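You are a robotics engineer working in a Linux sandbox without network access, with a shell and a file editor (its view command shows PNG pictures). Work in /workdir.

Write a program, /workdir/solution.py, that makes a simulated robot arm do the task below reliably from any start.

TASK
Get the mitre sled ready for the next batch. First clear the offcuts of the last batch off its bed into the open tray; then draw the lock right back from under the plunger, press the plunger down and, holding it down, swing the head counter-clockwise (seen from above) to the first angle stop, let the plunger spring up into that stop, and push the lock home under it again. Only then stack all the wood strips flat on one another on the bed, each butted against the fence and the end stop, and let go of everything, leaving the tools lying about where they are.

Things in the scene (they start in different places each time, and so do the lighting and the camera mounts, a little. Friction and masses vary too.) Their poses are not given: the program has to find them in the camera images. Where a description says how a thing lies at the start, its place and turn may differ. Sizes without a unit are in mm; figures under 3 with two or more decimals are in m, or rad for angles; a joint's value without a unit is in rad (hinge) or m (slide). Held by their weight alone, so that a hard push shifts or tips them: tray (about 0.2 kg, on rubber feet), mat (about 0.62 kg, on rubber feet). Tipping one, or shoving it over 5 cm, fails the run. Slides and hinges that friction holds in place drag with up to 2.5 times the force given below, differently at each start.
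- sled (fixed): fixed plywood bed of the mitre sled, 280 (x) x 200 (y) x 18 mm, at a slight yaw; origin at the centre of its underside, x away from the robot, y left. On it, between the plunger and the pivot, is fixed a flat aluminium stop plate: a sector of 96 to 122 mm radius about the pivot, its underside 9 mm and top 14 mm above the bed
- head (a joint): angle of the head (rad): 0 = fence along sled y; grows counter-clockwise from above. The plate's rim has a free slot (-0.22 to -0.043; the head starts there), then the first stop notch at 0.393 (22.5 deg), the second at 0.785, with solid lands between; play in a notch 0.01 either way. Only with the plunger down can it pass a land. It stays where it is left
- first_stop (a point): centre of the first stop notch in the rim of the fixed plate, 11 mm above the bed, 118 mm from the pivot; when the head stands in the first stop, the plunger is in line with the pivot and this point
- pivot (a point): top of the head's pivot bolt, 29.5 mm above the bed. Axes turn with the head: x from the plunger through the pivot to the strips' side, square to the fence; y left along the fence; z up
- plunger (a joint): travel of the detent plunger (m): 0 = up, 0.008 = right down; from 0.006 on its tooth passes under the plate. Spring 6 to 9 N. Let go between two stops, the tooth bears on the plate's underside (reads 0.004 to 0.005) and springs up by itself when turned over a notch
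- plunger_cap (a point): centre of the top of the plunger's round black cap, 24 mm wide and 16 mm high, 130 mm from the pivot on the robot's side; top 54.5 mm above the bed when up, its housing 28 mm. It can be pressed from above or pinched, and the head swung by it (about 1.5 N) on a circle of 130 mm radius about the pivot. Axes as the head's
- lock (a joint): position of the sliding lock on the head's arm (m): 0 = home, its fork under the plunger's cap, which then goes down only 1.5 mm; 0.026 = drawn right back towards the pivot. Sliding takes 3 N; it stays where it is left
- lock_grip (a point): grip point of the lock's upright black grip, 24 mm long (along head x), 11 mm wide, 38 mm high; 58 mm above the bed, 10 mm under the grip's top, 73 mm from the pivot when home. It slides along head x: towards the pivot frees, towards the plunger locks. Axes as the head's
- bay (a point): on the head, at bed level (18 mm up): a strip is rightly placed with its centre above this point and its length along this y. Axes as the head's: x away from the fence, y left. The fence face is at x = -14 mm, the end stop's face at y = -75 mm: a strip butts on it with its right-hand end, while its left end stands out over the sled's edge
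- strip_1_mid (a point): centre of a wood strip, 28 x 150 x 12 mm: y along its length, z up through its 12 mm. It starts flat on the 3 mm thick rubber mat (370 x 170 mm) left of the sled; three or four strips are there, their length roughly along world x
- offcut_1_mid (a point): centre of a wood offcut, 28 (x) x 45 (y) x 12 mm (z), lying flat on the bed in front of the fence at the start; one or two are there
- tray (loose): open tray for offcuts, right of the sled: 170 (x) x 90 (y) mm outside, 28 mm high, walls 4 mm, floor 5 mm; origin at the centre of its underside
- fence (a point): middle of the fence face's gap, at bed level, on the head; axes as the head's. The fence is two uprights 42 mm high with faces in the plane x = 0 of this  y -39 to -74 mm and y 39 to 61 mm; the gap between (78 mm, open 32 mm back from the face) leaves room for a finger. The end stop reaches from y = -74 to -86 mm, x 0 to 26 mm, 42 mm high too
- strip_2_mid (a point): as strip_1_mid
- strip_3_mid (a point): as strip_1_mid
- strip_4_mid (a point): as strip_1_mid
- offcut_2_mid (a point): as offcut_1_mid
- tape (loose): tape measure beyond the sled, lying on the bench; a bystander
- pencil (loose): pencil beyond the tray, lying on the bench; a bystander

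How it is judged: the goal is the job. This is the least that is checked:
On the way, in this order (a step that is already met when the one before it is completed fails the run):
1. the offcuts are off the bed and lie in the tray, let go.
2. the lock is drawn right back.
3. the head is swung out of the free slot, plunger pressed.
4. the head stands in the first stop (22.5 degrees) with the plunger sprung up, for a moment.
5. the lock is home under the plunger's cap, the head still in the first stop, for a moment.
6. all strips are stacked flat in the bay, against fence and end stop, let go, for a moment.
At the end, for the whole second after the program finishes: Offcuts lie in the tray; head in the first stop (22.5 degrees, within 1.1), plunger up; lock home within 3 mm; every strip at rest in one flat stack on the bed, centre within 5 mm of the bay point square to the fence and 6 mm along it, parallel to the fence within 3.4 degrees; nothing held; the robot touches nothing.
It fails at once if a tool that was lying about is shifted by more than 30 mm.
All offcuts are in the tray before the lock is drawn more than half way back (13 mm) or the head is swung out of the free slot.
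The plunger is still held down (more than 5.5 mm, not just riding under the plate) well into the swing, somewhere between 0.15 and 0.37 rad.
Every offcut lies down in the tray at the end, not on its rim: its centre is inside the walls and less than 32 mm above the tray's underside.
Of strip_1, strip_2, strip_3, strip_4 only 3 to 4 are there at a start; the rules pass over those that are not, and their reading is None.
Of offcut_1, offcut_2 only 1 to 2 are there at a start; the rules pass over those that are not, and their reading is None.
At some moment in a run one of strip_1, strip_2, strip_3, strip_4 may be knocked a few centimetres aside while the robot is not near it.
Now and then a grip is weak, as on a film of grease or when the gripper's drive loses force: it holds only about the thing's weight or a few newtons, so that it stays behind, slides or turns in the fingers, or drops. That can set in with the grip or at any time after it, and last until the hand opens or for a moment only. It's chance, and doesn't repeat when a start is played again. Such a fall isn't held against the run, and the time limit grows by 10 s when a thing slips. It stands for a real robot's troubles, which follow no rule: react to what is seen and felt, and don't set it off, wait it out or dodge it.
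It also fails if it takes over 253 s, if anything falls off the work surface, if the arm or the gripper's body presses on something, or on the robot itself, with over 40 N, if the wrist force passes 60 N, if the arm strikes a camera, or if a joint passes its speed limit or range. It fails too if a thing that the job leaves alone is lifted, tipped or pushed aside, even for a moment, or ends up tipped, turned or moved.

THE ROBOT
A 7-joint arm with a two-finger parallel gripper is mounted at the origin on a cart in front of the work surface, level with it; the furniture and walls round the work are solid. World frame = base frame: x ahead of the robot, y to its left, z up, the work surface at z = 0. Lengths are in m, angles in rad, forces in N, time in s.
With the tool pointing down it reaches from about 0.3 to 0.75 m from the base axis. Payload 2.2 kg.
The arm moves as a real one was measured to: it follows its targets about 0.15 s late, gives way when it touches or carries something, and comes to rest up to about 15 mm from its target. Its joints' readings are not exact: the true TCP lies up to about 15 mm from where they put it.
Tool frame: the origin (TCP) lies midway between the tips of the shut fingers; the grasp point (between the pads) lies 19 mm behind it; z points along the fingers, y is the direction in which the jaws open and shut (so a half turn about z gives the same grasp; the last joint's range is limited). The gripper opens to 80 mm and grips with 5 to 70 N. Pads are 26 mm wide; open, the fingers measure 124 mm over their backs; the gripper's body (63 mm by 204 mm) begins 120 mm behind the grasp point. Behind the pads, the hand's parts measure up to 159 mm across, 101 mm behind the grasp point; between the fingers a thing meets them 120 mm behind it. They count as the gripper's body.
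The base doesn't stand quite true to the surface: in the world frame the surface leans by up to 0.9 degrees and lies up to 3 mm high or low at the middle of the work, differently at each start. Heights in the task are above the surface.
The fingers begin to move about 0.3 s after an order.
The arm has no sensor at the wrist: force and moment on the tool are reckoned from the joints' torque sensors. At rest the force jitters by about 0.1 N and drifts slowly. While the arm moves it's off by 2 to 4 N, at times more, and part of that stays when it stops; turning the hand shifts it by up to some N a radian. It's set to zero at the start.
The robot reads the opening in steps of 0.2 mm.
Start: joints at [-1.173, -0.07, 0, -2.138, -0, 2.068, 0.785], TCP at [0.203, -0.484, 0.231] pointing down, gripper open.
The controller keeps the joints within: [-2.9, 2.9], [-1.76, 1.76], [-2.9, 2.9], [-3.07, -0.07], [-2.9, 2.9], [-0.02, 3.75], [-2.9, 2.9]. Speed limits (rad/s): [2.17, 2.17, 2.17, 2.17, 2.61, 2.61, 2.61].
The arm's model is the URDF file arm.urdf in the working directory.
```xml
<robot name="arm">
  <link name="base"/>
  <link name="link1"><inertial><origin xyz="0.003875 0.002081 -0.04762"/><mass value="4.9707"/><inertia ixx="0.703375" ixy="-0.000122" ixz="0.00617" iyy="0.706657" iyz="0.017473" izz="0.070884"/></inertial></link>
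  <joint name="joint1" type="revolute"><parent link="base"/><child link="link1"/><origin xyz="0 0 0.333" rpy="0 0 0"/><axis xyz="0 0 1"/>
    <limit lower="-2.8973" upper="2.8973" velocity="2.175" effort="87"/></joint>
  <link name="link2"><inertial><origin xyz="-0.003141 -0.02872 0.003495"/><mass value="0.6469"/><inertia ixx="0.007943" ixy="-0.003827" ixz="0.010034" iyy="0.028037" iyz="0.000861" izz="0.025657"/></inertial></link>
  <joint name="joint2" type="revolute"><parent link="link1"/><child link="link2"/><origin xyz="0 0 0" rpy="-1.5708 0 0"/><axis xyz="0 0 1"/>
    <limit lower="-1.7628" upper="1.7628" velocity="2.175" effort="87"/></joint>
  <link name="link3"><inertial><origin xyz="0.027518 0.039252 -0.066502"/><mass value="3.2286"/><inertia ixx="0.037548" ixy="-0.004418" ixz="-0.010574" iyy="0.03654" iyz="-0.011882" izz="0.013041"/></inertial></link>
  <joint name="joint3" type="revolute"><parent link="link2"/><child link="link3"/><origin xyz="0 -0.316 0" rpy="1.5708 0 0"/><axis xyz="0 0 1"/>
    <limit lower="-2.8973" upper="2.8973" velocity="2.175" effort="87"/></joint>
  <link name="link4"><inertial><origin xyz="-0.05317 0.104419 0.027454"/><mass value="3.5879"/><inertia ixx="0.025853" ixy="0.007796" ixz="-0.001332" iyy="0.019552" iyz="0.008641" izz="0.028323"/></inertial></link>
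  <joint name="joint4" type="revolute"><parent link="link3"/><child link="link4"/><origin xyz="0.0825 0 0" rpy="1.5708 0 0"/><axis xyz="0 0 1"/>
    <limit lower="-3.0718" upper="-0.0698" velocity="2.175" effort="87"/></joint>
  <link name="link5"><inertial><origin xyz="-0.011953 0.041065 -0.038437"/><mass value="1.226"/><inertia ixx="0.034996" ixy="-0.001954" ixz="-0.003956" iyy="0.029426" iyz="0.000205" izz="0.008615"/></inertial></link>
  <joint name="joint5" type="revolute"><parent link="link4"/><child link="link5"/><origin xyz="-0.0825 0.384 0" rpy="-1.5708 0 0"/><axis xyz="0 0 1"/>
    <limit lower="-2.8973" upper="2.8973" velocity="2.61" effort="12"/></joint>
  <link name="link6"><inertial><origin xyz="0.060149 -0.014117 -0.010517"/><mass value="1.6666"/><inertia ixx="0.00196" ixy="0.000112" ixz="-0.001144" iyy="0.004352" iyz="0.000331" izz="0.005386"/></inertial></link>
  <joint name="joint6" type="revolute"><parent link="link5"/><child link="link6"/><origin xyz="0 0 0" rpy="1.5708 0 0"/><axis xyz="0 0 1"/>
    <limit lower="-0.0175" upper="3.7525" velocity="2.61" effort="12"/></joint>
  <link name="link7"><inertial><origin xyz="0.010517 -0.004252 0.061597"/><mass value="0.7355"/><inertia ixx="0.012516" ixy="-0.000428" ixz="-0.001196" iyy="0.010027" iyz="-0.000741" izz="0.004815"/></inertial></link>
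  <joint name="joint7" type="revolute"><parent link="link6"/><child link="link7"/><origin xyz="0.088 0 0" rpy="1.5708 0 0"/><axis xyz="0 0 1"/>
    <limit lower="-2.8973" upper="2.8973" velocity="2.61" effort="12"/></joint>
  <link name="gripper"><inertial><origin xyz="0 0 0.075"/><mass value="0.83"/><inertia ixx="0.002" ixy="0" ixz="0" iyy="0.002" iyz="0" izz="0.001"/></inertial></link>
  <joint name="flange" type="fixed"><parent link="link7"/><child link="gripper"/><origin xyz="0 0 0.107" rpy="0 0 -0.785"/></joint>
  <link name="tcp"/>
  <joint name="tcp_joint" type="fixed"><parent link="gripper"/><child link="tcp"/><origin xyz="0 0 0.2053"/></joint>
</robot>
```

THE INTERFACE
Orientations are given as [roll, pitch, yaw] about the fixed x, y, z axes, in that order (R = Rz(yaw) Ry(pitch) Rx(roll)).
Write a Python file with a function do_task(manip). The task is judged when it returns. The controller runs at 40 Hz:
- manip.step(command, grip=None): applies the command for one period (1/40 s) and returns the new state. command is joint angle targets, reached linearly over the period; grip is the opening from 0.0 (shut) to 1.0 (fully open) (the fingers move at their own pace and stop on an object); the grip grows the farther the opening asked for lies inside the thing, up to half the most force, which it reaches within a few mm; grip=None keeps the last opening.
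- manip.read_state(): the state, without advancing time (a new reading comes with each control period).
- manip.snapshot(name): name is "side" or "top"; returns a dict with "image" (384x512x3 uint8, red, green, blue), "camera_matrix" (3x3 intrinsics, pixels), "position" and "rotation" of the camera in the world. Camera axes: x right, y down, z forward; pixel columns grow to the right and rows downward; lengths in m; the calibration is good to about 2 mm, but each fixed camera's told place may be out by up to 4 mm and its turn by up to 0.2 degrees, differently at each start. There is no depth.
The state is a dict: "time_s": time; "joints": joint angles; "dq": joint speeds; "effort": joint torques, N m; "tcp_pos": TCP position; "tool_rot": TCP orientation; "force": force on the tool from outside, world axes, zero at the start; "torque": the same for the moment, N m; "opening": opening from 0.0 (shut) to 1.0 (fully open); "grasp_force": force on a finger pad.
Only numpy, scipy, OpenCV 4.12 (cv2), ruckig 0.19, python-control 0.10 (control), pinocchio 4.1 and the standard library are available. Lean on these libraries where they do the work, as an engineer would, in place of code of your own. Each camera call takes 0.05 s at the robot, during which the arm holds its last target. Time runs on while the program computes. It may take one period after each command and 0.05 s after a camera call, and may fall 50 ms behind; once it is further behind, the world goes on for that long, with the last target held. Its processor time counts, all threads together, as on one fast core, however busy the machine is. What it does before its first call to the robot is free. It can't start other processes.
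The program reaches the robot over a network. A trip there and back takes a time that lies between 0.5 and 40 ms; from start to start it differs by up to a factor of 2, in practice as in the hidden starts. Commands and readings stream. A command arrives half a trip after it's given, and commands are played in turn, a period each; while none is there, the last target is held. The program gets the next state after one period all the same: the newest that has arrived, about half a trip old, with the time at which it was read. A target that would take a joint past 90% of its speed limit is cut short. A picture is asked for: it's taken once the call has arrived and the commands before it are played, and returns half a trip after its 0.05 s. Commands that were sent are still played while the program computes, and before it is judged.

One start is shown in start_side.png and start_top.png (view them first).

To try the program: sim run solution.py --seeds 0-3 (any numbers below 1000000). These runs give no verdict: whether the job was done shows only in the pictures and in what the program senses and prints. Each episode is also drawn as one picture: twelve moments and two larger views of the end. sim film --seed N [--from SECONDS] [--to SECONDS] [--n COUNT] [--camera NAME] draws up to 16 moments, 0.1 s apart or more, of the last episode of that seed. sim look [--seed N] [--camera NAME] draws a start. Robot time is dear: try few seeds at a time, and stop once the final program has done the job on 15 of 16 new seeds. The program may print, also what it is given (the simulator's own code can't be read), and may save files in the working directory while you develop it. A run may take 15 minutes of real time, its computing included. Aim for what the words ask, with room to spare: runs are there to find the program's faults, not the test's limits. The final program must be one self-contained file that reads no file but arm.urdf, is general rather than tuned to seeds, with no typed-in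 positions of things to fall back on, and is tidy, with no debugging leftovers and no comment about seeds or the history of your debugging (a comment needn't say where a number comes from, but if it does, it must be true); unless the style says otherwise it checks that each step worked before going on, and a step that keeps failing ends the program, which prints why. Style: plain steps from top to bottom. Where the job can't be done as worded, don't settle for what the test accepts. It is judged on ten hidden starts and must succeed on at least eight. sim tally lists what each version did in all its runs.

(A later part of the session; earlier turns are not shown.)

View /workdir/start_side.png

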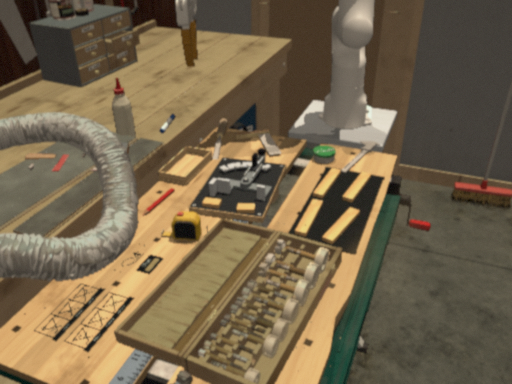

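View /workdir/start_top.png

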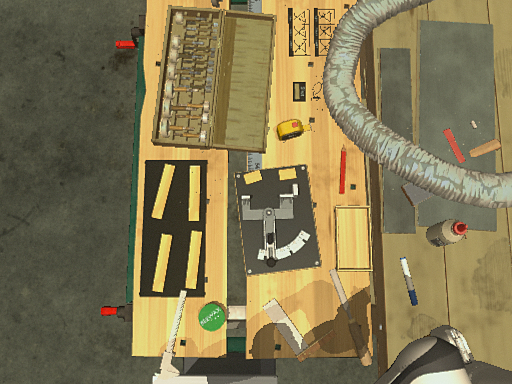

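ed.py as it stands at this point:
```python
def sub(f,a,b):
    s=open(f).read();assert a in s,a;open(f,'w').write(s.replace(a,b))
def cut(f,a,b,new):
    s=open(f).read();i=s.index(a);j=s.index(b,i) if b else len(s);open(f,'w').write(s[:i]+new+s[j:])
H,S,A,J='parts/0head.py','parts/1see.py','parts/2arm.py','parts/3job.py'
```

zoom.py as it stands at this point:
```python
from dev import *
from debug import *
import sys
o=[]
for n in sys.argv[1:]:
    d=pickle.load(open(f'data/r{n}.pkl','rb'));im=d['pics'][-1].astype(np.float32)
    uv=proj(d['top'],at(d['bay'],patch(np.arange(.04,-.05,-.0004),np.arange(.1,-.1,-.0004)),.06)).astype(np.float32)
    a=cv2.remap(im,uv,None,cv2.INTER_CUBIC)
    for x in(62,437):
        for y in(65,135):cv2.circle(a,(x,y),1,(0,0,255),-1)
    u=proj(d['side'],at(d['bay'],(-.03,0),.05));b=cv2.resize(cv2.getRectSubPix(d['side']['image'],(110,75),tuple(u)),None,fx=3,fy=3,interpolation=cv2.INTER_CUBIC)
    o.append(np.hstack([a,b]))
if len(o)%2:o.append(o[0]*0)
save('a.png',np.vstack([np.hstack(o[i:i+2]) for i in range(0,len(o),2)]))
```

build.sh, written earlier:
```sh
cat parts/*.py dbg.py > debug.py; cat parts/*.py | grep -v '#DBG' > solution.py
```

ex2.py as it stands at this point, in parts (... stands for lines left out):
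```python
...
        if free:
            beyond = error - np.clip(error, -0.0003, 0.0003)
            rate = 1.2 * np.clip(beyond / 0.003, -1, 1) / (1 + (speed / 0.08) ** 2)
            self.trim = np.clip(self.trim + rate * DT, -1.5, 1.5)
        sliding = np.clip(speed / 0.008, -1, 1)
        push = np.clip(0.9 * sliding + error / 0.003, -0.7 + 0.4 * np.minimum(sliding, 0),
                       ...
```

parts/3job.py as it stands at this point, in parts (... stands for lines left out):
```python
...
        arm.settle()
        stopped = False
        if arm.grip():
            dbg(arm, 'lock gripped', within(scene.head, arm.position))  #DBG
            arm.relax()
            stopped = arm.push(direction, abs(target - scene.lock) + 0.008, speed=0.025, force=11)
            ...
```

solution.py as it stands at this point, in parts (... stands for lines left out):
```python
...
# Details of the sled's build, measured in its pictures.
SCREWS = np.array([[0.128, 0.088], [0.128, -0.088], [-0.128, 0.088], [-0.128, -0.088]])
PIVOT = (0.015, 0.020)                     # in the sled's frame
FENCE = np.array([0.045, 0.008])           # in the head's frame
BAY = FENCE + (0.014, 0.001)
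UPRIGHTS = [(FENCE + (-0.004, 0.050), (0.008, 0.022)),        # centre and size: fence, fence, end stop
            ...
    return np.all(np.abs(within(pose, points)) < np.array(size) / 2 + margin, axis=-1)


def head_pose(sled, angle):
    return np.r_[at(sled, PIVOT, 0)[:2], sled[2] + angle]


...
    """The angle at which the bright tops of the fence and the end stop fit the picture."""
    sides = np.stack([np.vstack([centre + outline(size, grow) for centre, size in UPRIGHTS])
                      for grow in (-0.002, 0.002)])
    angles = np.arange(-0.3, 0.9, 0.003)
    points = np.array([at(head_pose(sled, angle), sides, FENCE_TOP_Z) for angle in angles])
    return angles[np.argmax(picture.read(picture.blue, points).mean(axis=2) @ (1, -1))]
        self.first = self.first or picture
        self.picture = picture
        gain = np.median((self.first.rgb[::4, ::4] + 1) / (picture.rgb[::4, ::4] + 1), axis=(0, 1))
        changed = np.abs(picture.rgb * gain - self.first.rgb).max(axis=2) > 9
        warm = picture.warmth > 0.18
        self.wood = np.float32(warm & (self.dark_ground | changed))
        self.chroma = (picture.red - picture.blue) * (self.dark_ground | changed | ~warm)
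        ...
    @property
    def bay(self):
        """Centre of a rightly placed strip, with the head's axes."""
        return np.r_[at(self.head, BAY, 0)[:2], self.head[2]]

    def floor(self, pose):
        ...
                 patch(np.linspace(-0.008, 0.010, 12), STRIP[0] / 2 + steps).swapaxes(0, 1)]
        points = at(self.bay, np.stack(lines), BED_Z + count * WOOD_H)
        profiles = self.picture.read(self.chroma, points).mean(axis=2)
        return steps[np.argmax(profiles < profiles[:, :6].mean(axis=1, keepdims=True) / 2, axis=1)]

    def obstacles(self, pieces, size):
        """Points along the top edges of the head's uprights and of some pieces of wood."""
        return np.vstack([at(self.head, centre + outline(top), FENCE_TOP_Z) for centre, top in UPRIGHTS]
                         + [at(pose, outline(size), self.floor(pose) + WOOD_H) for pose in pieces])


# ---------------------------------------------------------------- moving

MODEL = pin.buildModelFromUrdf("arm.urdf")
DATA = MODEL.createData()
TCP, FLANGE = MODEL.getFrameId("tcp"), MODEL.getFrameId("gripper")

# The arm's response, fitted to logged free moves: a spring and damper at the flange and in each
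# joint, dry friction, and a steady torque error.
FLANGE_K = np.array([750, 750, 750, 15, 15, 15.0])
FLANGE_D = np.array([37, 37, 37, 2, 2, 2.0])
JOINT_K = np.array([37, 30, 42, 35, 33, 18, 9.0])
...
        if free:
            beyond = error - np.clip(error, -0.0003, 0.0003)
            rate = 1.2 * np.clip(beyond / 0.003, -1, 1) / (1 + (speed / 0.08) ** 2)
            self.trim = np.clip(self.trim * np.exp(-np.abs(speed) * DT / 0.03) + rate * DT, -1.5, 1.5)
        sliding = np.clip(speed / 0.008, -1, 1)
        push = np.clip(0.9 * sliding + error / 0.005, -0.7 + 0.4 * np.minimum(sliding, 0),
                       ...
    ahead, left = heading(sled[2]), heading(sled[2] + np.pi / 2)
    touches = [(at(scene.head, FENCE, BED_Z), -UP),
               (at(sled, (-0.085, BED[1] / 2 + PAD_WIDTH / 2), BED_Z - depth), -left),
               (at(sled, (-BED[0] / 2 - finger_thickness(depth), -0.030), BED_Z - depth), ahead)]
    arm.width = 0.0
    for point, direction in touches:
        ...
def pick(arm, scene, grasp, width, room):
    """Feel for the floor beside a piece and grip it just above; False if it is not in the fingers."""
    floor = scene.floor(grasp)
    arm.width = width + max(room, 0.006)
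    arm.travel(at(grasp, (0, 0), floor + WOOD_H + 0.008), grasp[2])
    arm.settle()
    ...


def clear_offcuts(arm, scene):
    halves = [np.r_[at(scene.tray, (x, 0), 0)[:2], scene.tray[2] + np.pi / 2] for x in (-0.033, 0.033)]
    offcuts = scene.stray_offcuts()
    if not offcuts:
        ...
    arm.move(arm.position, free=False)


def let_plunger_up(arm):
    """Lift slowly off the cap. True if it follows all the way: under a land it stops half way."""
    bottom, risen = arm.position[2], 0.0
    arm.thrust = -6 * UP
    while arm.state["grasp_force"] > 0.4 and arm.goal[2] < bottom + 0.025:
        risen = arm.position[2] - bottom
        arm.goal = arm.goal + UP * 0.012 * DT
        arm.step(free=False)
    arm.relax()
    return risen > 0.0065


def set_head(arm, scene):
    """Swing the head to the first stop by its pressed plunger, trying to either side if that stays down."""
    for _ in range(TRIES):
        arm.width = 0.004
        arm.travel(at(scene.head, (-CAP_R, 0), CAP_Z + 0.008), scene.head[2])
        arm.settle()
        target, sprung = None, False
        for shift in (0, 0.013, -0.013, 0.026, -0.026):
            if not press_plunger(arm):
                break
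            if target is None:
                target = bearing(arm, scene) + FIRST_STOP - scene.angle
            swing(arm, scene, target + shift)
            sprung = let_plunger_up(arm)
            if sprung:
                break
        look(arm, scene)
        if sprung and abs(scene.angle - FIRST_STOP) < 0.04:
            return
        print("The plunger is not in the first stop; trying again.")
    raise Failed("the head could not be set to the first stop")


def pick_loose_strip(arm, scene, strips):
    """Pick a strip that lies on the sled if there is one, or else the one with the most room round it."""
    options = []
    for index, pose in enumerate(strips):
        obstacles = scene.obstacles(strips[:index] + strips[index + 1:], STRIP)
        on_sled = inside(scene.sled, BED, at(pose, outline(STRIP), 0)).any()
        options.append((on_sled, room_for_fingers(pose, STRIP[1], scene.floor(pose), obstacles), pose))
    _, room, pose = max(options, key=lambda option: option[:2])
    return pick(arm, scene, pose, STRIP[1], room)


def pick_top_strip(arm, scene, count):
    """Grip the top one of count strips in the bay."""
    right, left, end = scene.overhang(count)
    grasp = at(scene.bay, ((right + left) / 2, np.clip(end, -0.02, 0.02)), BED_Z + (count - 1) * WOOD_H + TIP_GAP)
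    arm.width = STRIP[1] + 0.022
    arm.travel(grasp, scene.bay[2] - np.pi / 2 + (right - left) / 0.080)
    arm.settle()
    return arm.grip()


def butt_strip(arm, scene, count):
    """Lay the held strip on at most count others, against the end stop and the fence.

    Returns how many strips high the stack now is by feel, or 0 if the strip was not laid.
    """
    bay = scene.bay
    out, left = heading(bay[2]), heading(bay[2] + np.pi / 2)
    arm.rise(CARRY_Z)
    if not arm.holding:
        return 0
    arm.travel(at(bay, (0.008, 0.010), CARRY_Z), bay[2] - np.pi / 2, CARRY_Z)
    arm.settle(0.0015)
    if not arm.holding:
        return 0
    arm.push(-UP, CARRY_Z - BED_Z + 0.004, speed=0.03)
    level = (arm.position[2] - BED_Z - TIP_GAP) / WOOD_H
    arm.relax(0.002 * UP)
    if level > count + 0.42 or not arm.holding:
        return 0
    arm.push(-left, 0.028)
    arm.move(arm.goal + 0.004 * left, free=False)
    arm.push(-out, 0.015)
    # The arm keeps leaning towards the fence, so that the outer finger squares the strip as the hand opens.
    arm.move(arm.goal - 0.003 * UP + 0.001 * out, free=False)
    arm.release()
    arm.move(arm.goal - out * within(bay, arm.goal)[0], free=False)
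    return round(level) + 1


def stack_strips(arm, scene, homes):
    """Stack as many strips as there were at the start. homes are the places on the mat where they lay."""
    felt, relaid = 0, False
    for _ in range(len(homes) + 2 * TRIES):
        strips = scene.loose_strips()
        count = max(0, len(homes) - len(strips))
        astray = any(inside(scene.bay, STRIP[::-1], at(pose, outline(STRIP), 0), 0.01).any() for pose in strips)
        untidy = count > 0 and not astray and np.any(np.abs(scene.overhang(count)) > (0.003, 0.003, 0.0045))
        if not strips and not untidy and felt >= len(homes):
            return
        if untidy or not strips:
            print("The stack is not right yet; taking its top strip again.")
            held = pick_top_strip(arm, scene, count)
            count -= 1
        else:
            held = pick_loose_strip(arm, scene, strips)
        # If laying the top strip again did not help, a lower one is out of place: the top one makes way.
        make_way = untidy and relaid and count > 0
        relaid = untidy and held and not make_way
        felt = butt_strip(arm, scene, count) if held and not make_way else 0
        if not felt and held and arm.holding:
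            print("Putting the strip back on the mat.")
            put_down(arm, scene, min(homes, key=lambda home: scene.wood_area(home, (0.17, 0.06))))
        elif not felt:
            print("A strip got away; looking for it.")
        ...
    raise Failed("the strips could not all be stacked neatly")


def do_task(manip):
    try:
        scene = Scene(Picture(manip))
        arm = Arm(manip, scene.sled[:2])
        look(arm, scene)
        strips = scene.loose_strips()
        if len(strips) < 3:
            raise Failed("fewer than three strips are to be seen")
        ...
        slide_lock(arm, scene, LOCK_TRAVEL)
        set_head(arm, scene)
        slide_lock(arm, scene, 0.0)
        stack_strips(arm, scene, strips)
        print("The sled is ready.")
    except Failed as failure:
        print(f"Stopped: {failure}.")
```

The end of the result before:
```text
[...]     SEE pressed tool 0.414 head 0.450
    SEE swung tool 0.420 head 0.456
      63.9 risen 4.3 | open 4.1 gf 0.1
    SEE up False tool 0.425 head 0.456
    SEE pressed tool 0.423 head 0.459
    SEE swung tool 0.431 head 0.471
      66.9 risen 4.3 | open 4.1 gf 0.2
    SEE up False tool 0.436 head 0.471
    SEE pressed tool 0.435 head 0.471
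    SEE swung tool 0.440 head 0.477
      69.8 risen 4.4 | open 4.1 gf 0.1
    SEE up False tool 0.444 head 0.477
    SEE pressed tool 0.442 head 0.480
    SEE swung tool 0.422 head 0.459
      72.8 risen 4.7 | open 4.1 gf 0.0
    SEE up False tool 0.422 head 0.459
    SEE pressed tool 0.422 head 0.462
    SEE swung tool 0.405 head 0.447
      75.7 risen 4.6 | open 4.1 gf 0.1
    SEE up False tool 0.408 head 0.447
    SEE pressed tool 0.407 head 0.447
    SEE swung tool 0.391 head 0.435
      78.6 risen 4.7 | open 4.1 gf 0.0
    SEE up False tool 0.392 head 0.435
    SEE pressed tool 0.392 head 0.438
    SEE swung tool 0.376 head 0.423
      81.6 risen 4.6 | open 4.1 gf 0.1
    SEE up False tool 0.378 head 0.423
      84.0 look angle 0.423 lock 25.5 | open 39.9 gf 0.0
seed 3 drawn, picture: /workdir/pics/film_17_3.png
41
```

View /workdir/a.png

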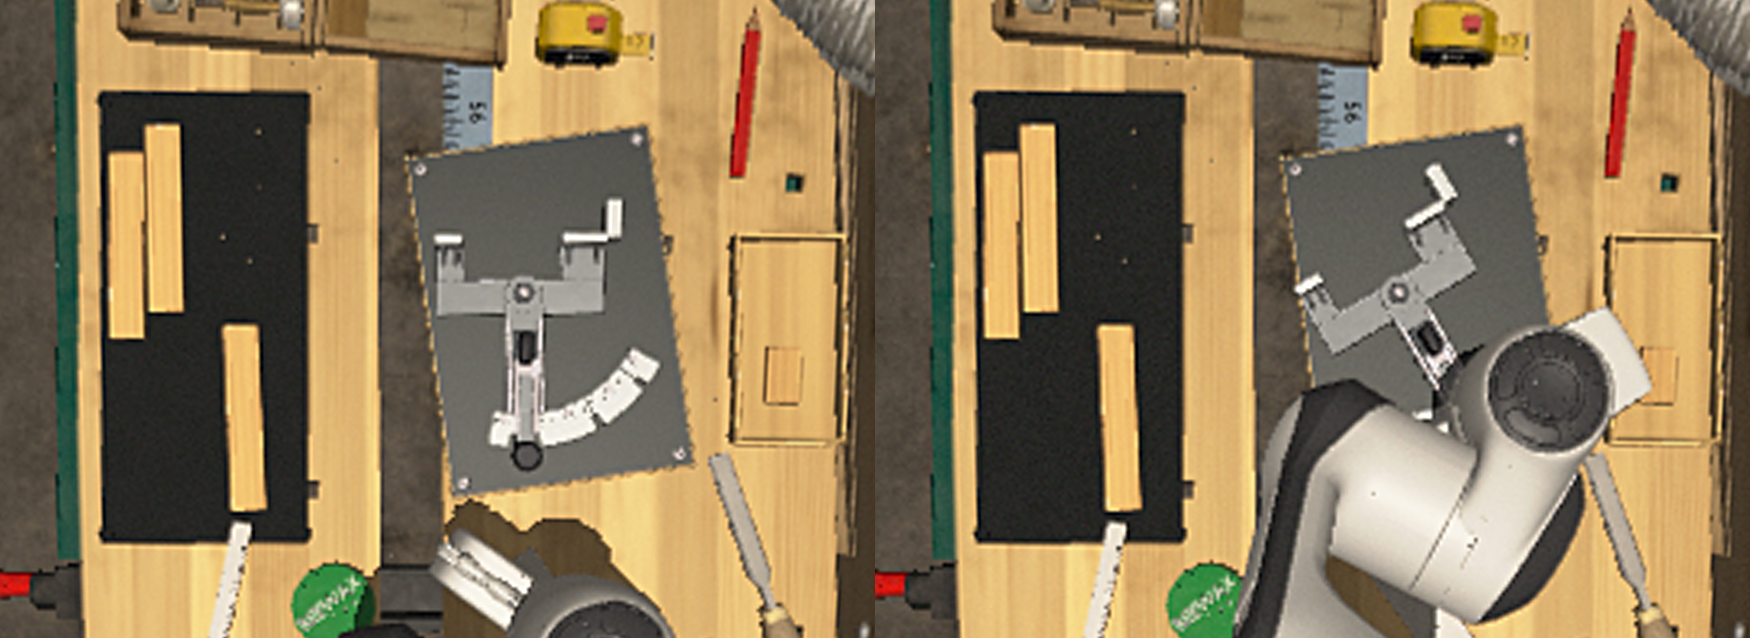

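```bash
cd /workdir; python3 - <<'E'
from ed import *
sub(H,'[0.045, 0.008]','[0.045, 0.0085]')
sub(S,'frames=2','frames=3')
sub(S,'np.arange(-0.3, 0.9, 0.003)','np.arange(-0.3, 0.9, 0.002)')
sub(S,'''        changed = np.abs(picture.rgb * gain - self.first.rgb).max(axis=2) > 9
''','''        change = picture.rgb * gain - self.first.rgb
        changed = (np.abs(change).max(axis=2) > 12) | (np.abs(cv2.medianBlur(change, 3)).max(axis=2) > 4.5)
''')
sub(S,'''        return steps[np.argmax(profiles < profiles[:, :6].mean(axis=1, keepdims=True) / 2, axis=1)]''','''        return steps[np.argmax(profiles < 0.6 * profiles[:, :6].mean(axis=1, keepdims=True), axis=1)]''')
cut(S,'    def obstacles',None,'''    def obstacles(self, pieces, size):
        """Points along the top edges of the bed, the tray, the head's uprights and some pieces of wood."""
        return np.vstack([at(self.sled, outline(BED), BED_Z), at(self.tray, outline(TRAY), TRAY_RIM_Z)]
                         + [at(self.head, centre + outline(top), FENCE_TOP_Z) for centre, top in UPRIGHTS]
                         + [at(pose, outline(size), self.floor(pose) + WOOD_H) for pose in pieces])

    def free_place(self, strips):
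        """The place for a strip on the mat that is farthest from some others."""
        points = self.obstacles(strips, STRIP)
        places = [np.r_[at(self.mat, xy, 0)[:2], self.mat[2]]
                  for xy in patch([-0.08, 0, 0.08], [0, -0.055, 0.055]).reshape(-1, 2)]
        return max(places, key=lambda place: min(clearance(place, STRIP, points), 0.03))


''')
sub(H,'def head_pose','''def clearance(pose, size, points):
    """By how much a rectangle could grow on all sides before it meets one of the points."""
    return (np.abs(within(pose, points)) - np.array(size) / 2).max(axis=-1).min()


def moved(pose, xy, turn=0.0):
    """A pose shifted in its own frame and turned."""
    return np.r_[at(pose, xy, 0)[:2], pose[2] + turn]


def head_pose''')
sub(H,'np.r_[at(sled, PIVOT, 0)[:2], sled[2] + angle]','moved(sled, PIVOT, angle)')
sub(S,'np.r_[at(self.head, BAY, 0)[:2], self.head[2]]','moved(self.head, BAY)')
sub(S,'''np.r_[at(self.mat, xy, 0)[:2], self.mat[2]]
                  for''','moved(self.mat, xy) for')
sub(J,'np.r_[at(scene.tray, (x, 0), 0)[:2], scene.tray[2] + np.pi / 2]','moved(scene.tray, (x, 0), np.pi / 2)')
sub(A,'''        if free:
''','''        self.trim *= np.exp(-np.abs(speed) * DT / 0.03)
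        if free:
''')
sub(A,'self.trim * np.exp(-np.abs(speed) * DT / 0.03) + rate','self.trim + rate')
sub(J,'''               (at(sled, (-BED[0] / 2 - finger_thickness(depth), -0.030)''','''               (at(sled, (-0.122, -0.045), BED_Z), -UP),
               (at(sled, (-BED[0] / 2 - finger_thickness(depth), -0.045)''')
sub(J,'-0.122, -0.045','-0.116, -0.060')
sub(J,'arm.width = width + max(room, 0.006)','arm.width = width + np.clip(room + 0.005, 0.009, 0.022)')
cut(J,'def let_plunger_up','def pick_top_strip','''def let_plunger_up(arm):
    """Lift slowly off the cap; returns the height up to which it bore on the fingers."""
    bottom = top = arm.position[2]
    arm.thrust = -6 * UP
    while arm.state["grasp_force"] > 0.4 and arm.goal[2] < bottom + 0.025:
        top = arm.position[2]
        arm.goal = arm.goal + UP * 0.012 * DT
        arm.step(free=False)
    dbg(arm, 'risen', top - bottom)  #DBG
    arm.relax(0.005 * UP)
    return top


def rock_head(arm, scene, top):
    """Nudge the cap from the side, across the notch and back, until its tooth catches; returns its new height."""
    angle = find_head_angle(Picture(arm.manip), scene.sled)
    head = head_pose(scene.sled, angle)
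    across = heading(head[2] - np.pi / 2) * (1 if angle < FIRST_STOP else -1)
    arm.jaws(0.036)
    arm.move(at(head, (-CAP_R, 0), top - 0.009))
    for direction, reach in ((across, 0.012), (-across, 0.024)):
        caught = arm.push(direction, reach, speed=0.008, force=10)
        dbg(arm, 'rocked %s' % caught, angle, within(head, arm.position))  #DBG
        arm.relax()
        if caught:
            break
    stop = head_pose(scene.sled, FIRST_STOP)
    arm.move(at(stop, (-CAP_R, 0), top - 0.009))
    arm.rise(top + 0.010)
    arm.jaws(0.004)
    while arm.state["grasp_force"] < 0.4 and arm.goal[2] > top - 0.005:
        arm.goal = arm.goal - UP * 0.008 * DT
        arm.step()
    dbg(arm, 'cap rose', arm.position[2] - top)  #DBG
    return arm.position[2]


def set_head(arm, scene):
    """Swing the head to the first stop by its pressed plunger, and feel that the plunger springs up."""
    for _ in range(TRIES):
        arm.width = 0.004
        arm.travel(at(scene.head, (-CAP_R, 0), CAP_Z + 0.008), scene.head[2])
        arm.settle()
        sprung = False
        if press_plunger(arm):
            angle = scene.angle
            for aim in (FIRST_STOP - 0.03, FIRST_STOP):
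                swing(arm, scene, bearing(arm, scene) + aim - angle)
                angle = find_head_angle(Picture(arm.manip), scene.sled)
                dbg(arm, 'head', angle)  #DBG
            sprung_z = arm.position[2] + 0.0065          # under a land the cap rises only about 4 mm
            top = let_plunger_up(arm)
            if top < sprung_z and abs(angle - FIRST_STOP) < 0.04:
                top = rock_head(arm, scene, top)
            sprung = top > sprung_z
        look(arm, scene)
        if sprung and abs(scene.angle - FIRST_STOP) < 0.04:
            return
        print("The plunger is not in the first stop; trying again.")
    raise Failed("the head could not be set to the first stop")


def strip_grasps(scene, strips, shifts):
    """(room, strip, grasp) for each strip gripped at each distance from its middle."""
    options = []
    for strip in strips:
        obstacles = scene.obstacles([other for other in strips if other is not strip], STRIP)
        for shift in shifts:
            grasp = moved(strip, (shift, 0))
            options.append((room_for_fingers(grasp, STRIP[1], scene.floor(grasp), obstacles), strip, grasp))
    return options


def stagger_strips(arm, scene, strips):
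    """Push one of some strips that lie side by side lengthwise, so that its end stands out."""
    options = []
    for strip in strips:
        others = [other for other in strips if other is not strip]
        neighbour = min(others, key=lambda other: np.linalg.norm(other[:2] - strip[:2]), default=strip)
        for pose in (strip, moved(strip, (0, 0), np.pi)):
            stroke = np.clip(0.040 + within(pose, neighbour)[0], 0.02, 0.07)
            start = moved(pose, (-STRIP[0] / 2 - 0.015, -0.003 * np.sign(within(pose, neighbour)[1])))
            free = clearance(start, (0.016, PAD_WIDTH), scene.obstacles(others, STRIP)) > 0
            off_centre = np.linalg.norm(within(scene.mat, moved(pose, (stroke, 0))))
            options.append((free, -off_centre, start, stroke))
    _, _, start, stroke = max(options, key=lambda option: option[:2])
    arm.width = 0.0
    arm.travel(at(start, (0, 0), scene.floor(start) + 0.022), start[2] + np.pi / 2)
    arm.push(-UP, 0.035)
    arm.relax(0.005 * UP)
    arm.push(heading(start[2]), stroke + 0.009, speed=0.035, force=2)
    arm.relax(-0.004 * heading(start[2]))


def part_strips(arm, scene, strips, needed):
    """Make room round a hemmed-in strip: move it by a free end, or else first push an end free."""
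    shifts = [side * shift for shift in (0.03, 0.045, 0.06, 0.07) for side in (1, -1)]
    options = [option for option in strip_grasps(scene, strips, shifts) if option[0] >= needed]
    if not options:
        stagger_strips(arm, scene, strips)
        return
    room, strip, grasp = max(options, key=lambda option: option[0] - 0.1 * abs(within(*option[1:])[0]))
    if pick(arm, scene, grasp, STRIP[1], room):
        place = scene.free_place([other for other in strips if other is not strip])
        put_down(arm, scene, moved(place, -within(np.r_[grasp[:2], arm.yaw], strip)))


''')
cut(J,'def stack_strips','def do_task','''def stack_strips(arm, scene, total):
    """Look, do the one thing that the picture calls for, and look again, until the stack is whole and neat."""
    felt, relaid, needed = 0, False, 0.005
    for _ in range(total + 2 * TRIES):
        strips = scene.loose_strips()
        count = max(1, total - len(strips)) if scene.wood_area(scene.bay, STRIP[::-1]) > np.prod(STRIP) / 2 else 0
        astray = [strip for strip in strips if clearance(scene.bay, STRIP[::-1], at(strip, outline(STRIP), 0)) < 0.03]
        untidy = count > 0 and not astray and np.any(np.abs(scene.overhang(count)) > (0.003, 0.003, 0.004))
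        dbg(arm, 'count %d felt %d overhang' % (count, felt), scene.overhang(count))  #DBG
        if not strips and not untidy and felt >= total:
            return
        if not strips and not count:
            break

        held, felt = False, 0
        if untidy or not strips:
            print("The stack is not right yet; taking its top strip again.")
            held = pick_top_strip(arm, scene, count)
            count -= 1
        else:
            room, _, grasp = max(strip_grasps(scene, astray or strips, [0]), key=lambda option: option[0])
            if astray or room >= needed:
                held = pick(arm, scene, grasp, STRIP[1], room)
                needed = 0.005 if held else 0.012
            else:
                print("No strip has room for the fingers; parting them.")
                part_strips(arm, scene, strips, needed)

        # If laying the top strip again did not help, a lower one is out of place: the top one makes way.
        make_way = untidy and relaid and count > 0
        relaid = untidy and held and not make_way
        if held and not make_way:
            felt = butt_strip(arm, scene, count)
        if held and not felt:
            if arm.holding:
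                print("Putting the strip back on the mat.")
                put_down(arm, scene, scene.free_place(strips))
            else:
                print("A strip got away; looking for it.")
        look(arm, scene)
    raise Failed("the strips could not all be stacked neatly")


''')
sub(J,'stack_strips(arm, scene, strips)\n','stack_strips(arm, scene, total)\n')
sub(J,'''        strips = scene.loose_strips()
        if len(strips) < 3:''','''        total = len(scene.loose_strips())
        if total < 3:''')
E
sh build.sh
cat > go.sh <<'E'
sim run debug.py --seeds $1 > o_$1.txt; sed 's/| open \(39.9\|4.1\).*//' o_$1.txt | cut -c1-200 | grep -v -e score -e released -e 'lock gripped' -e swung $2; python3 zoom.py $(grep -o 'r[0-9]*.pkl' o_$1.txt | tr -dc '0-9\n')
E
sh go.sh 1-3
```

View /workdir/a.png

```text
seed 1: ran (183.0 s, 1.86 s of it while the program computed)
  peaks (forces smoothed over 0.04 s; joint_speed as a share of its limit): {'wrist_N': 21.95, 'joint_speed': 0.74}
  printed:
      2.6 look angle -0.194 lock 0.5 
       pieces [(0.99, [0.4323, 0.063, -0.0765]), (0.99, [0.4324, 0.1595, 0.2291]), (0.98, [0.5524, 0.1101, -0.0945])]
       calib [-0. -0. -1.] miss 3.9 [-2.   0.4 -3.9]
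       calib [ 0.01 -1.   -0.  ] miss -9.0 [-2.2  9.1 -3.2]
       calib [-0. -0. -1.] miss 1.9 [-0.3  9.6 -5. ]
       calib [1.   0.01 0.  ] miss -8.3 [-8.7 10.5 -4.9]
       pieces [(0.98, [0.6716, -0.1834, 1.2932]), (0.98, [0.6711, -0.095, 1.5535])]
      27.7 pick floor 0.4 room 20.0 [ 1.1 -0.7] | open 67.1 gf 2.4
      28.9 grip | open 42.2 gf 35.0
      32.8 put down [ 471.5 -351.2    7.1] | open 42.2 gf 35.0
      36.4 look angle -0.194 lock 0.5 
       pieces [(0.96, [0.4725, -0.3533, -0.0486]), (0.98, [0.6718, -0.1834, 1.2868])]
      41.5 pick floor 0.0 room 20.0 [ 0.4 -0.1] | open 67.1 gf 3.1
      42.9 grip | open 42.2 gf 35.0
      46.5 put down [ 537.4 -352.9    6.3] | open 42.2 gf 35.0
      50.2 look angle -0.194 lock 0.5 
       pieces [(0.95, [0.4725, -0.3533, -0.0482]), (0.97, [0.5381, -0.3534, -0.0198])]
      53.9 grip | open 8.9 gf 35.0
      56.0 lock pushed [-45.7  -0.5] | open 8.9 gf 35.0
      59.1 look angle -0.206 lock 25.5 
      62.8 pressed 8.6 
      66.9 head 366.0 
      68.5 head 396.0 
      69.9 risen 9.4 
      72.0 look angle 0.396 lock 25.5 
      75.8 grip | open 8.9 gf 35.0
      78.0 lock pushed [-74.   -0.6] | open 8.9 gf 35.0
      81.0 look angle 0.394 lock 0.0 
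       pieces [(0.99, [0.4322, 0.063, -0.0762]), (0.98, [0.5525, 0.1101, -0.095])]
      81.0 count 0 felt 0 overhang [35.  -8.  -3.5] 
      85.0 pick floor 1.0 room 20.0 [-0.9 -0.4] | open 50.0 gf 4.5
      86.3 grip | open 25.4 gf 34.8
      90.5 landed -0.09 [9.1 9.5] | open 25.4 gf 34.9
      91.7 end stop [ 8.3 -1.4] | open 25.4 gf 34.9
      92.8 fence [-0.9 -1.1] | open 25.4 gf 35.0
      96.8 look angle 0.392 lock 0.0 
       pieces [(0.98, [0.5525, 0.1101, -0.0951])]
      96.8 count 2 felt 1 overhang [-2.  -2.5  1.5] 
      100.8 pick floor 1.0 room 20.0 [0.7 0.1] | open 50.0 gf 3.5
      102.3 grip | open 25.4 gf 34.9
      106.0 landed 0.88 [9.1 9.4] | open 25.4 gf 34.9
      107.2 end stop [ 8.1 -1.6] | open 25.4 gf 34.9
      108.3 fence [-0.9 -1.3] | open 25.4 gf 35.0
      112.1 look angle 0.392 lock 0.0 
       pieces []
      112.1 count 3 felt 2 overhang [-2. -2.  1.] 
    The stack is not right yet; taking its top strip again.
      115.8 grip | open 0.4 gf 0.0
      119.4 look angle 0.394 lock 0.0 
       pieces []
      119.4 count 3 felt 0 overhang [-2. -2.  1.] 
    The stack is not right yet; taking its top strip again.
      123.8 grip | open 0.4 gf 0.0
      127.3 look angle 0.394 lock 0.0 
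       pieces []
      127.3 count 3 felt 0 overhang [-2. -2.  1.] 
    The stack is not right yet; taking its top strip again.
      131.7 grip | open 0.4 gf 0.0
      135.2 look angle 0.394 lock 0.0 
       pieces []
      135.2 count 3 felt 0 overhang [-2. -2.  1.] 
    The stack is not right yet; taking its top strip again.
      139.0 grip | open 0.4 gf 0.0
      142.6 look angle 0.392 lock 0.0 
       pieces []
      142.6 count 3 felt 0 overhang [-2.  -2.   1.5] 
    The stack is not right yet; taking its top strip again.
      146.3 grip | open 0.4 gf 0.0
      149.9 look angle 0.394 lock 0.0 
       pieces []
      149.9 count 3 felt 0 overhang [-2. -2.  1.] 
    The stack is not right yet; taking its top strip again.
      153.6 grip | open 0.4 gf 0.0
      157.1 look angle 0.392 lock 0.0 
       pieces []
      157.1 count 3 felt 0 overhang [-2. -2.  1.] 
    The stack is not right yet; taking its top strip again.
      161.5 grip | open 0.4 gf 0.0
      165.0 look angle 0.392 lock 0.0 
       pieces []
      165.0 count 3 felt 0 overhang [-2.  -2.   1.5] 
    The stack is not right yet; taking its top strip again.
      169.4 grip | open 0.4 gf 0.0
      172.9 look angle 0.392 lock 0.0 
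       pieces []
      172.9 count 3 felt 0 overhang [-2.  -2.   1.5] 
    The stack is not right yet; taking its top strip again.
      177.4 grip | open 0.4 gf 0.0
      180.9 look angle 0.392 lock 0.0 
    Stopped: the strips could not all be stacked neatly.
       data/r406050.pkl
seed 2: ran (144.85 s, 1.52 s of it while the program computed)
  peaks (forces smoothed over 0.04 s; joint_speed as a share of its limit): {'wrist_N': 22.13, 'joint_speed': 0.69}
  printed:
      2.3 look angle -0.114 lock 0.5 
       pieces [(0.98, [0.4606, 0.1679, -0.0473]), (0.99, [0.4989, 0.1039, 0.0888]), (0.99, [0.6218, 0.0625, 0.0493])]
       calib [-0. -0. -1.] miss 2.9 [-1.5  0.4 -2.8]
       calib [-0.16 -0.99 -0.  ] miss -4.6 [-1.   4.6 -2.4]
       calib [-0. -0. -1.] miss -1.8 [ 0.1  4.8 -0.7]
       calib [ 0.99 -0.16  0.  ] miss -3.2 [-3.1  5.6 -0.4]
       pieces [(0.99, [0.6471, -0.2083, 1.3006])]
      27.4 pick floor -0.2 room 20.0 [ 0.2 -0.3] | open 67.1 gf 3.1
      28.9 grip | open 42.2 gf 35.0
      32.6 put down [ 475.8 -358.1    4.9] | open 42.2 gf 35.0
      36.2 look angle -0.114 lock 0.5 
       pieces [(0.93, [0.4794, -0.3527, -0.0674])]
      39.4 grip | open 8.9 gf 35.0
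      41.5 lock pushed [-46.5  -0.9] | open 8.9 gf 35.0
      44.5 look angle -0.138 lock 24.5 
      48.3 pressed 8.2 
      52.0 head 366.0 
      53.4 head 394.0 
      54.8 risen 9.5 
      56.8 look angle 0.394 lock 23.5 
      60.5 grip | open 8.9 gf 35.0
      62.7 lock pushed [-76.1  -1.4] | open 8.9 gf 35.0
      65.7 look angle 0.394 lock -2.5 
       pieces [(0.91, [0.4704, 0.1398, -0.0118]), (0.99, [0.4599, 0.17, -0.0016]), (0.99, [0.6218, 0.0625, 0.0489])]
      65.7 count 0 felt 0 overhang [34.5 -8.  16.5] 
      69.8 pick floor 2.0 room 20.0 [1.1 0.1] | open 50.0 gf 3.3
      71.3 grip | open 25.4 gf 34.9
      75.5 landed -0.08 [8.7 9.9] | open 25.4 gf 34.9
      76.7 end stop [ 8.  -2.4] | open 25.4 gf 34.9
      77.8 fence [-0.8 -2. ] | open 25.4 gf 35.0
      81.7 look angle 0.394 lock -2.5 
       pieces [(0.91, [0.4703, 0.1399, -0.0118]), (0.99, [0.4598, 0.17, -0.0019])]
      81.7 count 1 felt 1 overhang [0.  0.5 0.5] 
    No strip has room for the fingers; parting them.
      90.1 look angle 0.394 lock -2.5 
       pieces [(0.93, [0.5023, 0.1388, -0.0181]), (0.99, [0.4599, 0.1702, -0.0104])]
      90.1 count 1 felt 0 overhang [0.  0.5 0.5] 
    No strip has room for the fingers; parting them.
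      94.2 pick floor 2.7 room 20.0 [0.9 0.6] | open 50.0 gf 3.7
      95.7 grip | open 25.4 gf 34.9
      99.4 look angle 0.394 lock -2.5 
       pieces [(0.94, [0.502, 0.1393, -0.0337]), (0.98, [0.46, 0.1709, -0.0208])]
      99.4 count 1 felt 0 overhang [0.  0.5 0.5] 
    No strip has room for the fingers; parting them.
      103.5 pick floor 2.1 room 20.0 [0.8 0.6] | open 50.0 gf 3.1
      105.1 grip | open 24.2 gf 35.0
      108.4 put down [514.   61.    5.8] | open 24.2 gf 35.0
      112.2 look angle 0.394 lock -2.5 
       pieces [(0.99, [0.4549, 0.0606, -0.0023]), (0.98, [0.46, 0.1704, -0.0271])]
      112.2 count 1 felt 0 overhang [0.  0.  0.5] 
      116.1 pick floor 1.2 room 20.0 [0.2 0.2] | open 50.0 gf 4.3
      117.4 grip | open 24.2 gf 35.0
      121.6 landed 0.86 [8.4 9.9] | open 24.2 gf 35.0
      122.8 end stop [ 8.  -2.8] | open 24.2 gf 35.0
      124.0 fence [-1.5 -2.4] | open 24.2 gf 35.0
      127.7 look angle 0.394 lock -2.5 
       pieces [(0.98, [0.4602, 0.1704, -0.0268])]
      127.7 count 2 felt 2 overhang [0.  0.5 0.5] 
      131.8 pick floor 2.3 room 20.0 [0.5 0. ] | open 50.0 gf 3.7
      133.2 grip | open 24.2 gf 35.0
      136.8 landed 1.87 [8.4 9.7] | open 24.2 gf 35.0
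      138.1 end stop [ 7.6 -3.3] | open 24.2 gf 35.0
      139.2 fence [-1.6 -2.9] | open 24.2 gf 35.0
      142.9 look angle 0.390 lock -2.5 
       pieces []
      142.9 count 3 felt 3 overhang [0.  0.  0.5] 
    The sled is ready.
       data/r369939.pkl
seed 3: ran (184.47 s, 1.58 s of it while the program computed)
  peaks (forces smoothed over 0.04 s; joint_speed as a share of its limit): {'wrist_N': 21.51, 'joint_speed': 0.71}
  printed:
      2.5 look angle -0.102 lock -1.0 
       pieces [(0.99, [0.447, 0.077, 0.0433]), (0.98, [0.5892, 0.1608, -0.0949]), (0.99, [0.6264, 0.0831, 0.0395])]
       calib [-0. -0. -1.] miss 0.9 [-0.5  0.1 -0.9]
       calib [ 0.13 -0.99 -0.  ] miss -2.2 [-0.8  2.2 -0.7]
       calib [-0. -0. -1.] miss -3.6 [0.  2.4 2.4]
       calib [0.99 0.13 0.  ] miss -7.0 [-7.   2.3  2.7]
       pieces [(0.99, [0.6544, -0.1798, -1.4829])]
      27.6 pick floor 1.6 room 20.0 [-0.8  0.9] | open 67.1 gf 2.7
      28.8 grip | open 42.2 gf 35.0
      32.5 put down [ 475.8 -360.1    8.4] | open 42.2 gf 35.0
      36.1 look angle -0.102 lock -1.0 
       pieces [(0.96, [0.4789, -0.3575, -0.0001])]
      39.9 grip | open 8.9 gf 35.0
      42.1 lock pushed [-46.6  -0.7] | open 8.9 gf 35.0
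      45.0 look angle -0.122 lock 24.0 
      48.9 pressed 9.8 
      52.5 head 378.0 
      53.6 head 396.0 
      54.7 risen 5.2 
      58.3 rocked False 396.0 [-129.3   12.1] | open 36.0 gf 1.2
      62.4 rocked True 396.0 [-128.8   -8.9] | open 36.2 gf 7.6
      65.1 cap rose 4.0 
      67.0 look angle 0.402 lock 26.0 
      70.8 grip | open 8.9 gf 34.9
      73.1 lock pushed [-74.1   0.4] | open 8.9 gf 35.0
      76.0 look angle 0.400 lock 0.0 
       pieces [(0.99, [0.4469, 0.077, 0.0432]), (0.92, [0.6083, 0.1417, 0.0167]), (0.98, [0.5869, 0.1733, -0.0007])]
      76.0 count 0 felt 0 overhang [34.5 -8.  14. ] 
      80.2 pick floor -1.5 room 20.0 [ 0.2 -0.1] | open 50.0 gf 4.4
      81.5 grip | open 25.4 gf 34.9
      85.7 landed -0.07 [8.7 9.2] | open 25.4 gf 35.0
      86.8 end stop [ 8.1 -0.2] | open 25.4 gf 34.9
      87.9 fence [-1.5  0.1] | open 25.4 gf 35.0
      91.7 look angle 0.400 lock 0.0 
       pieces [(0.92, [0.608, 0.1417, 0.0165]), (0.98, [0.5869, 0.1734, -0.0014])]
      91.7 count 1 felt 1 overhang [0.  0.  0.5] 
    No strip has room for the fingers; parting them.
      138.9 look angle 0.400 lock 0.0 
       pieces [(0.94, [0.5415, 0.1421, -0.018]), (0.97, [0.587, 0.1732, -0.0094])]
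      138.9 count 1 felt 0 overhang [0.  0.  0.5] 
    No strip has room for the fingers; parting them.
      143.2 pick floor -1.4 room 20.0 [-0.8 -0.3] | open 50.0 gf 3.9
      144.6 grip | open 25.6 gf 34.7
      148.2 put down [389.9 110.5   2.8] | open 25.6 gf 34.9
      151.9 look angle 0.400 lock 0.0 
       pieces [(1.0, [0.4518, 0.1074, 0.0155]), (0.97, [0.587, 0.1728, -0.0047])]
      151.9 count 1 felt 0 overhang [0.  0.  0.5] 
      156.1 pick floor -1.5 room 20.0 [0.5 0. ] | open 50.0 gf 4.3
      157.4 grip | open 25.4 gf 34.9
      161.3 landed 0.94 [9.4 9.3] | open 25.4 gf 34.9
      162.4 end stop [ 8.5 -0.8] | open 25.4 gf 34.9
      163.6 fence [-1.8 -0.4] | open 25.4 gf 35.0
      167.3 look angle 0.400 lock 0.0 
       pieces [(0.98, [0.587, 0.1728, -0.0047])]
      167.3 count 2 felt 2 overhang [-0.5  0.   1. ] 
      171.6 pick floor -0.9 room 20.0 [ 0.4 -0. ] | open 50.0 gf 3.2
      173.1 grip | open 25.4 gf 34.9
      176.6 landed 1.89 [8.9 9.8] | open 25.4 gf 34.9
      177.7 end stop [8.6 0.3] | open 25.4 gf 34.9
      178.9 fence [-2.   0.7] | open 25.4 gf 34.9
      182.5 look angle 0.400 lock 0.0 
       pieces []
      182.5 count 3 felt 3 overhang [-0.5  0.   1. ] 
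    The sled is ready.
       data/r368494.pkl
seed 1 drawn, picture: /workdir/pics/film_20_1.png
seed 2 drawn, picture: /workdir/pics/film_20_2.png
seed 3 drawn, picture: /workdir/pics/film_20_3.png
3 run
```

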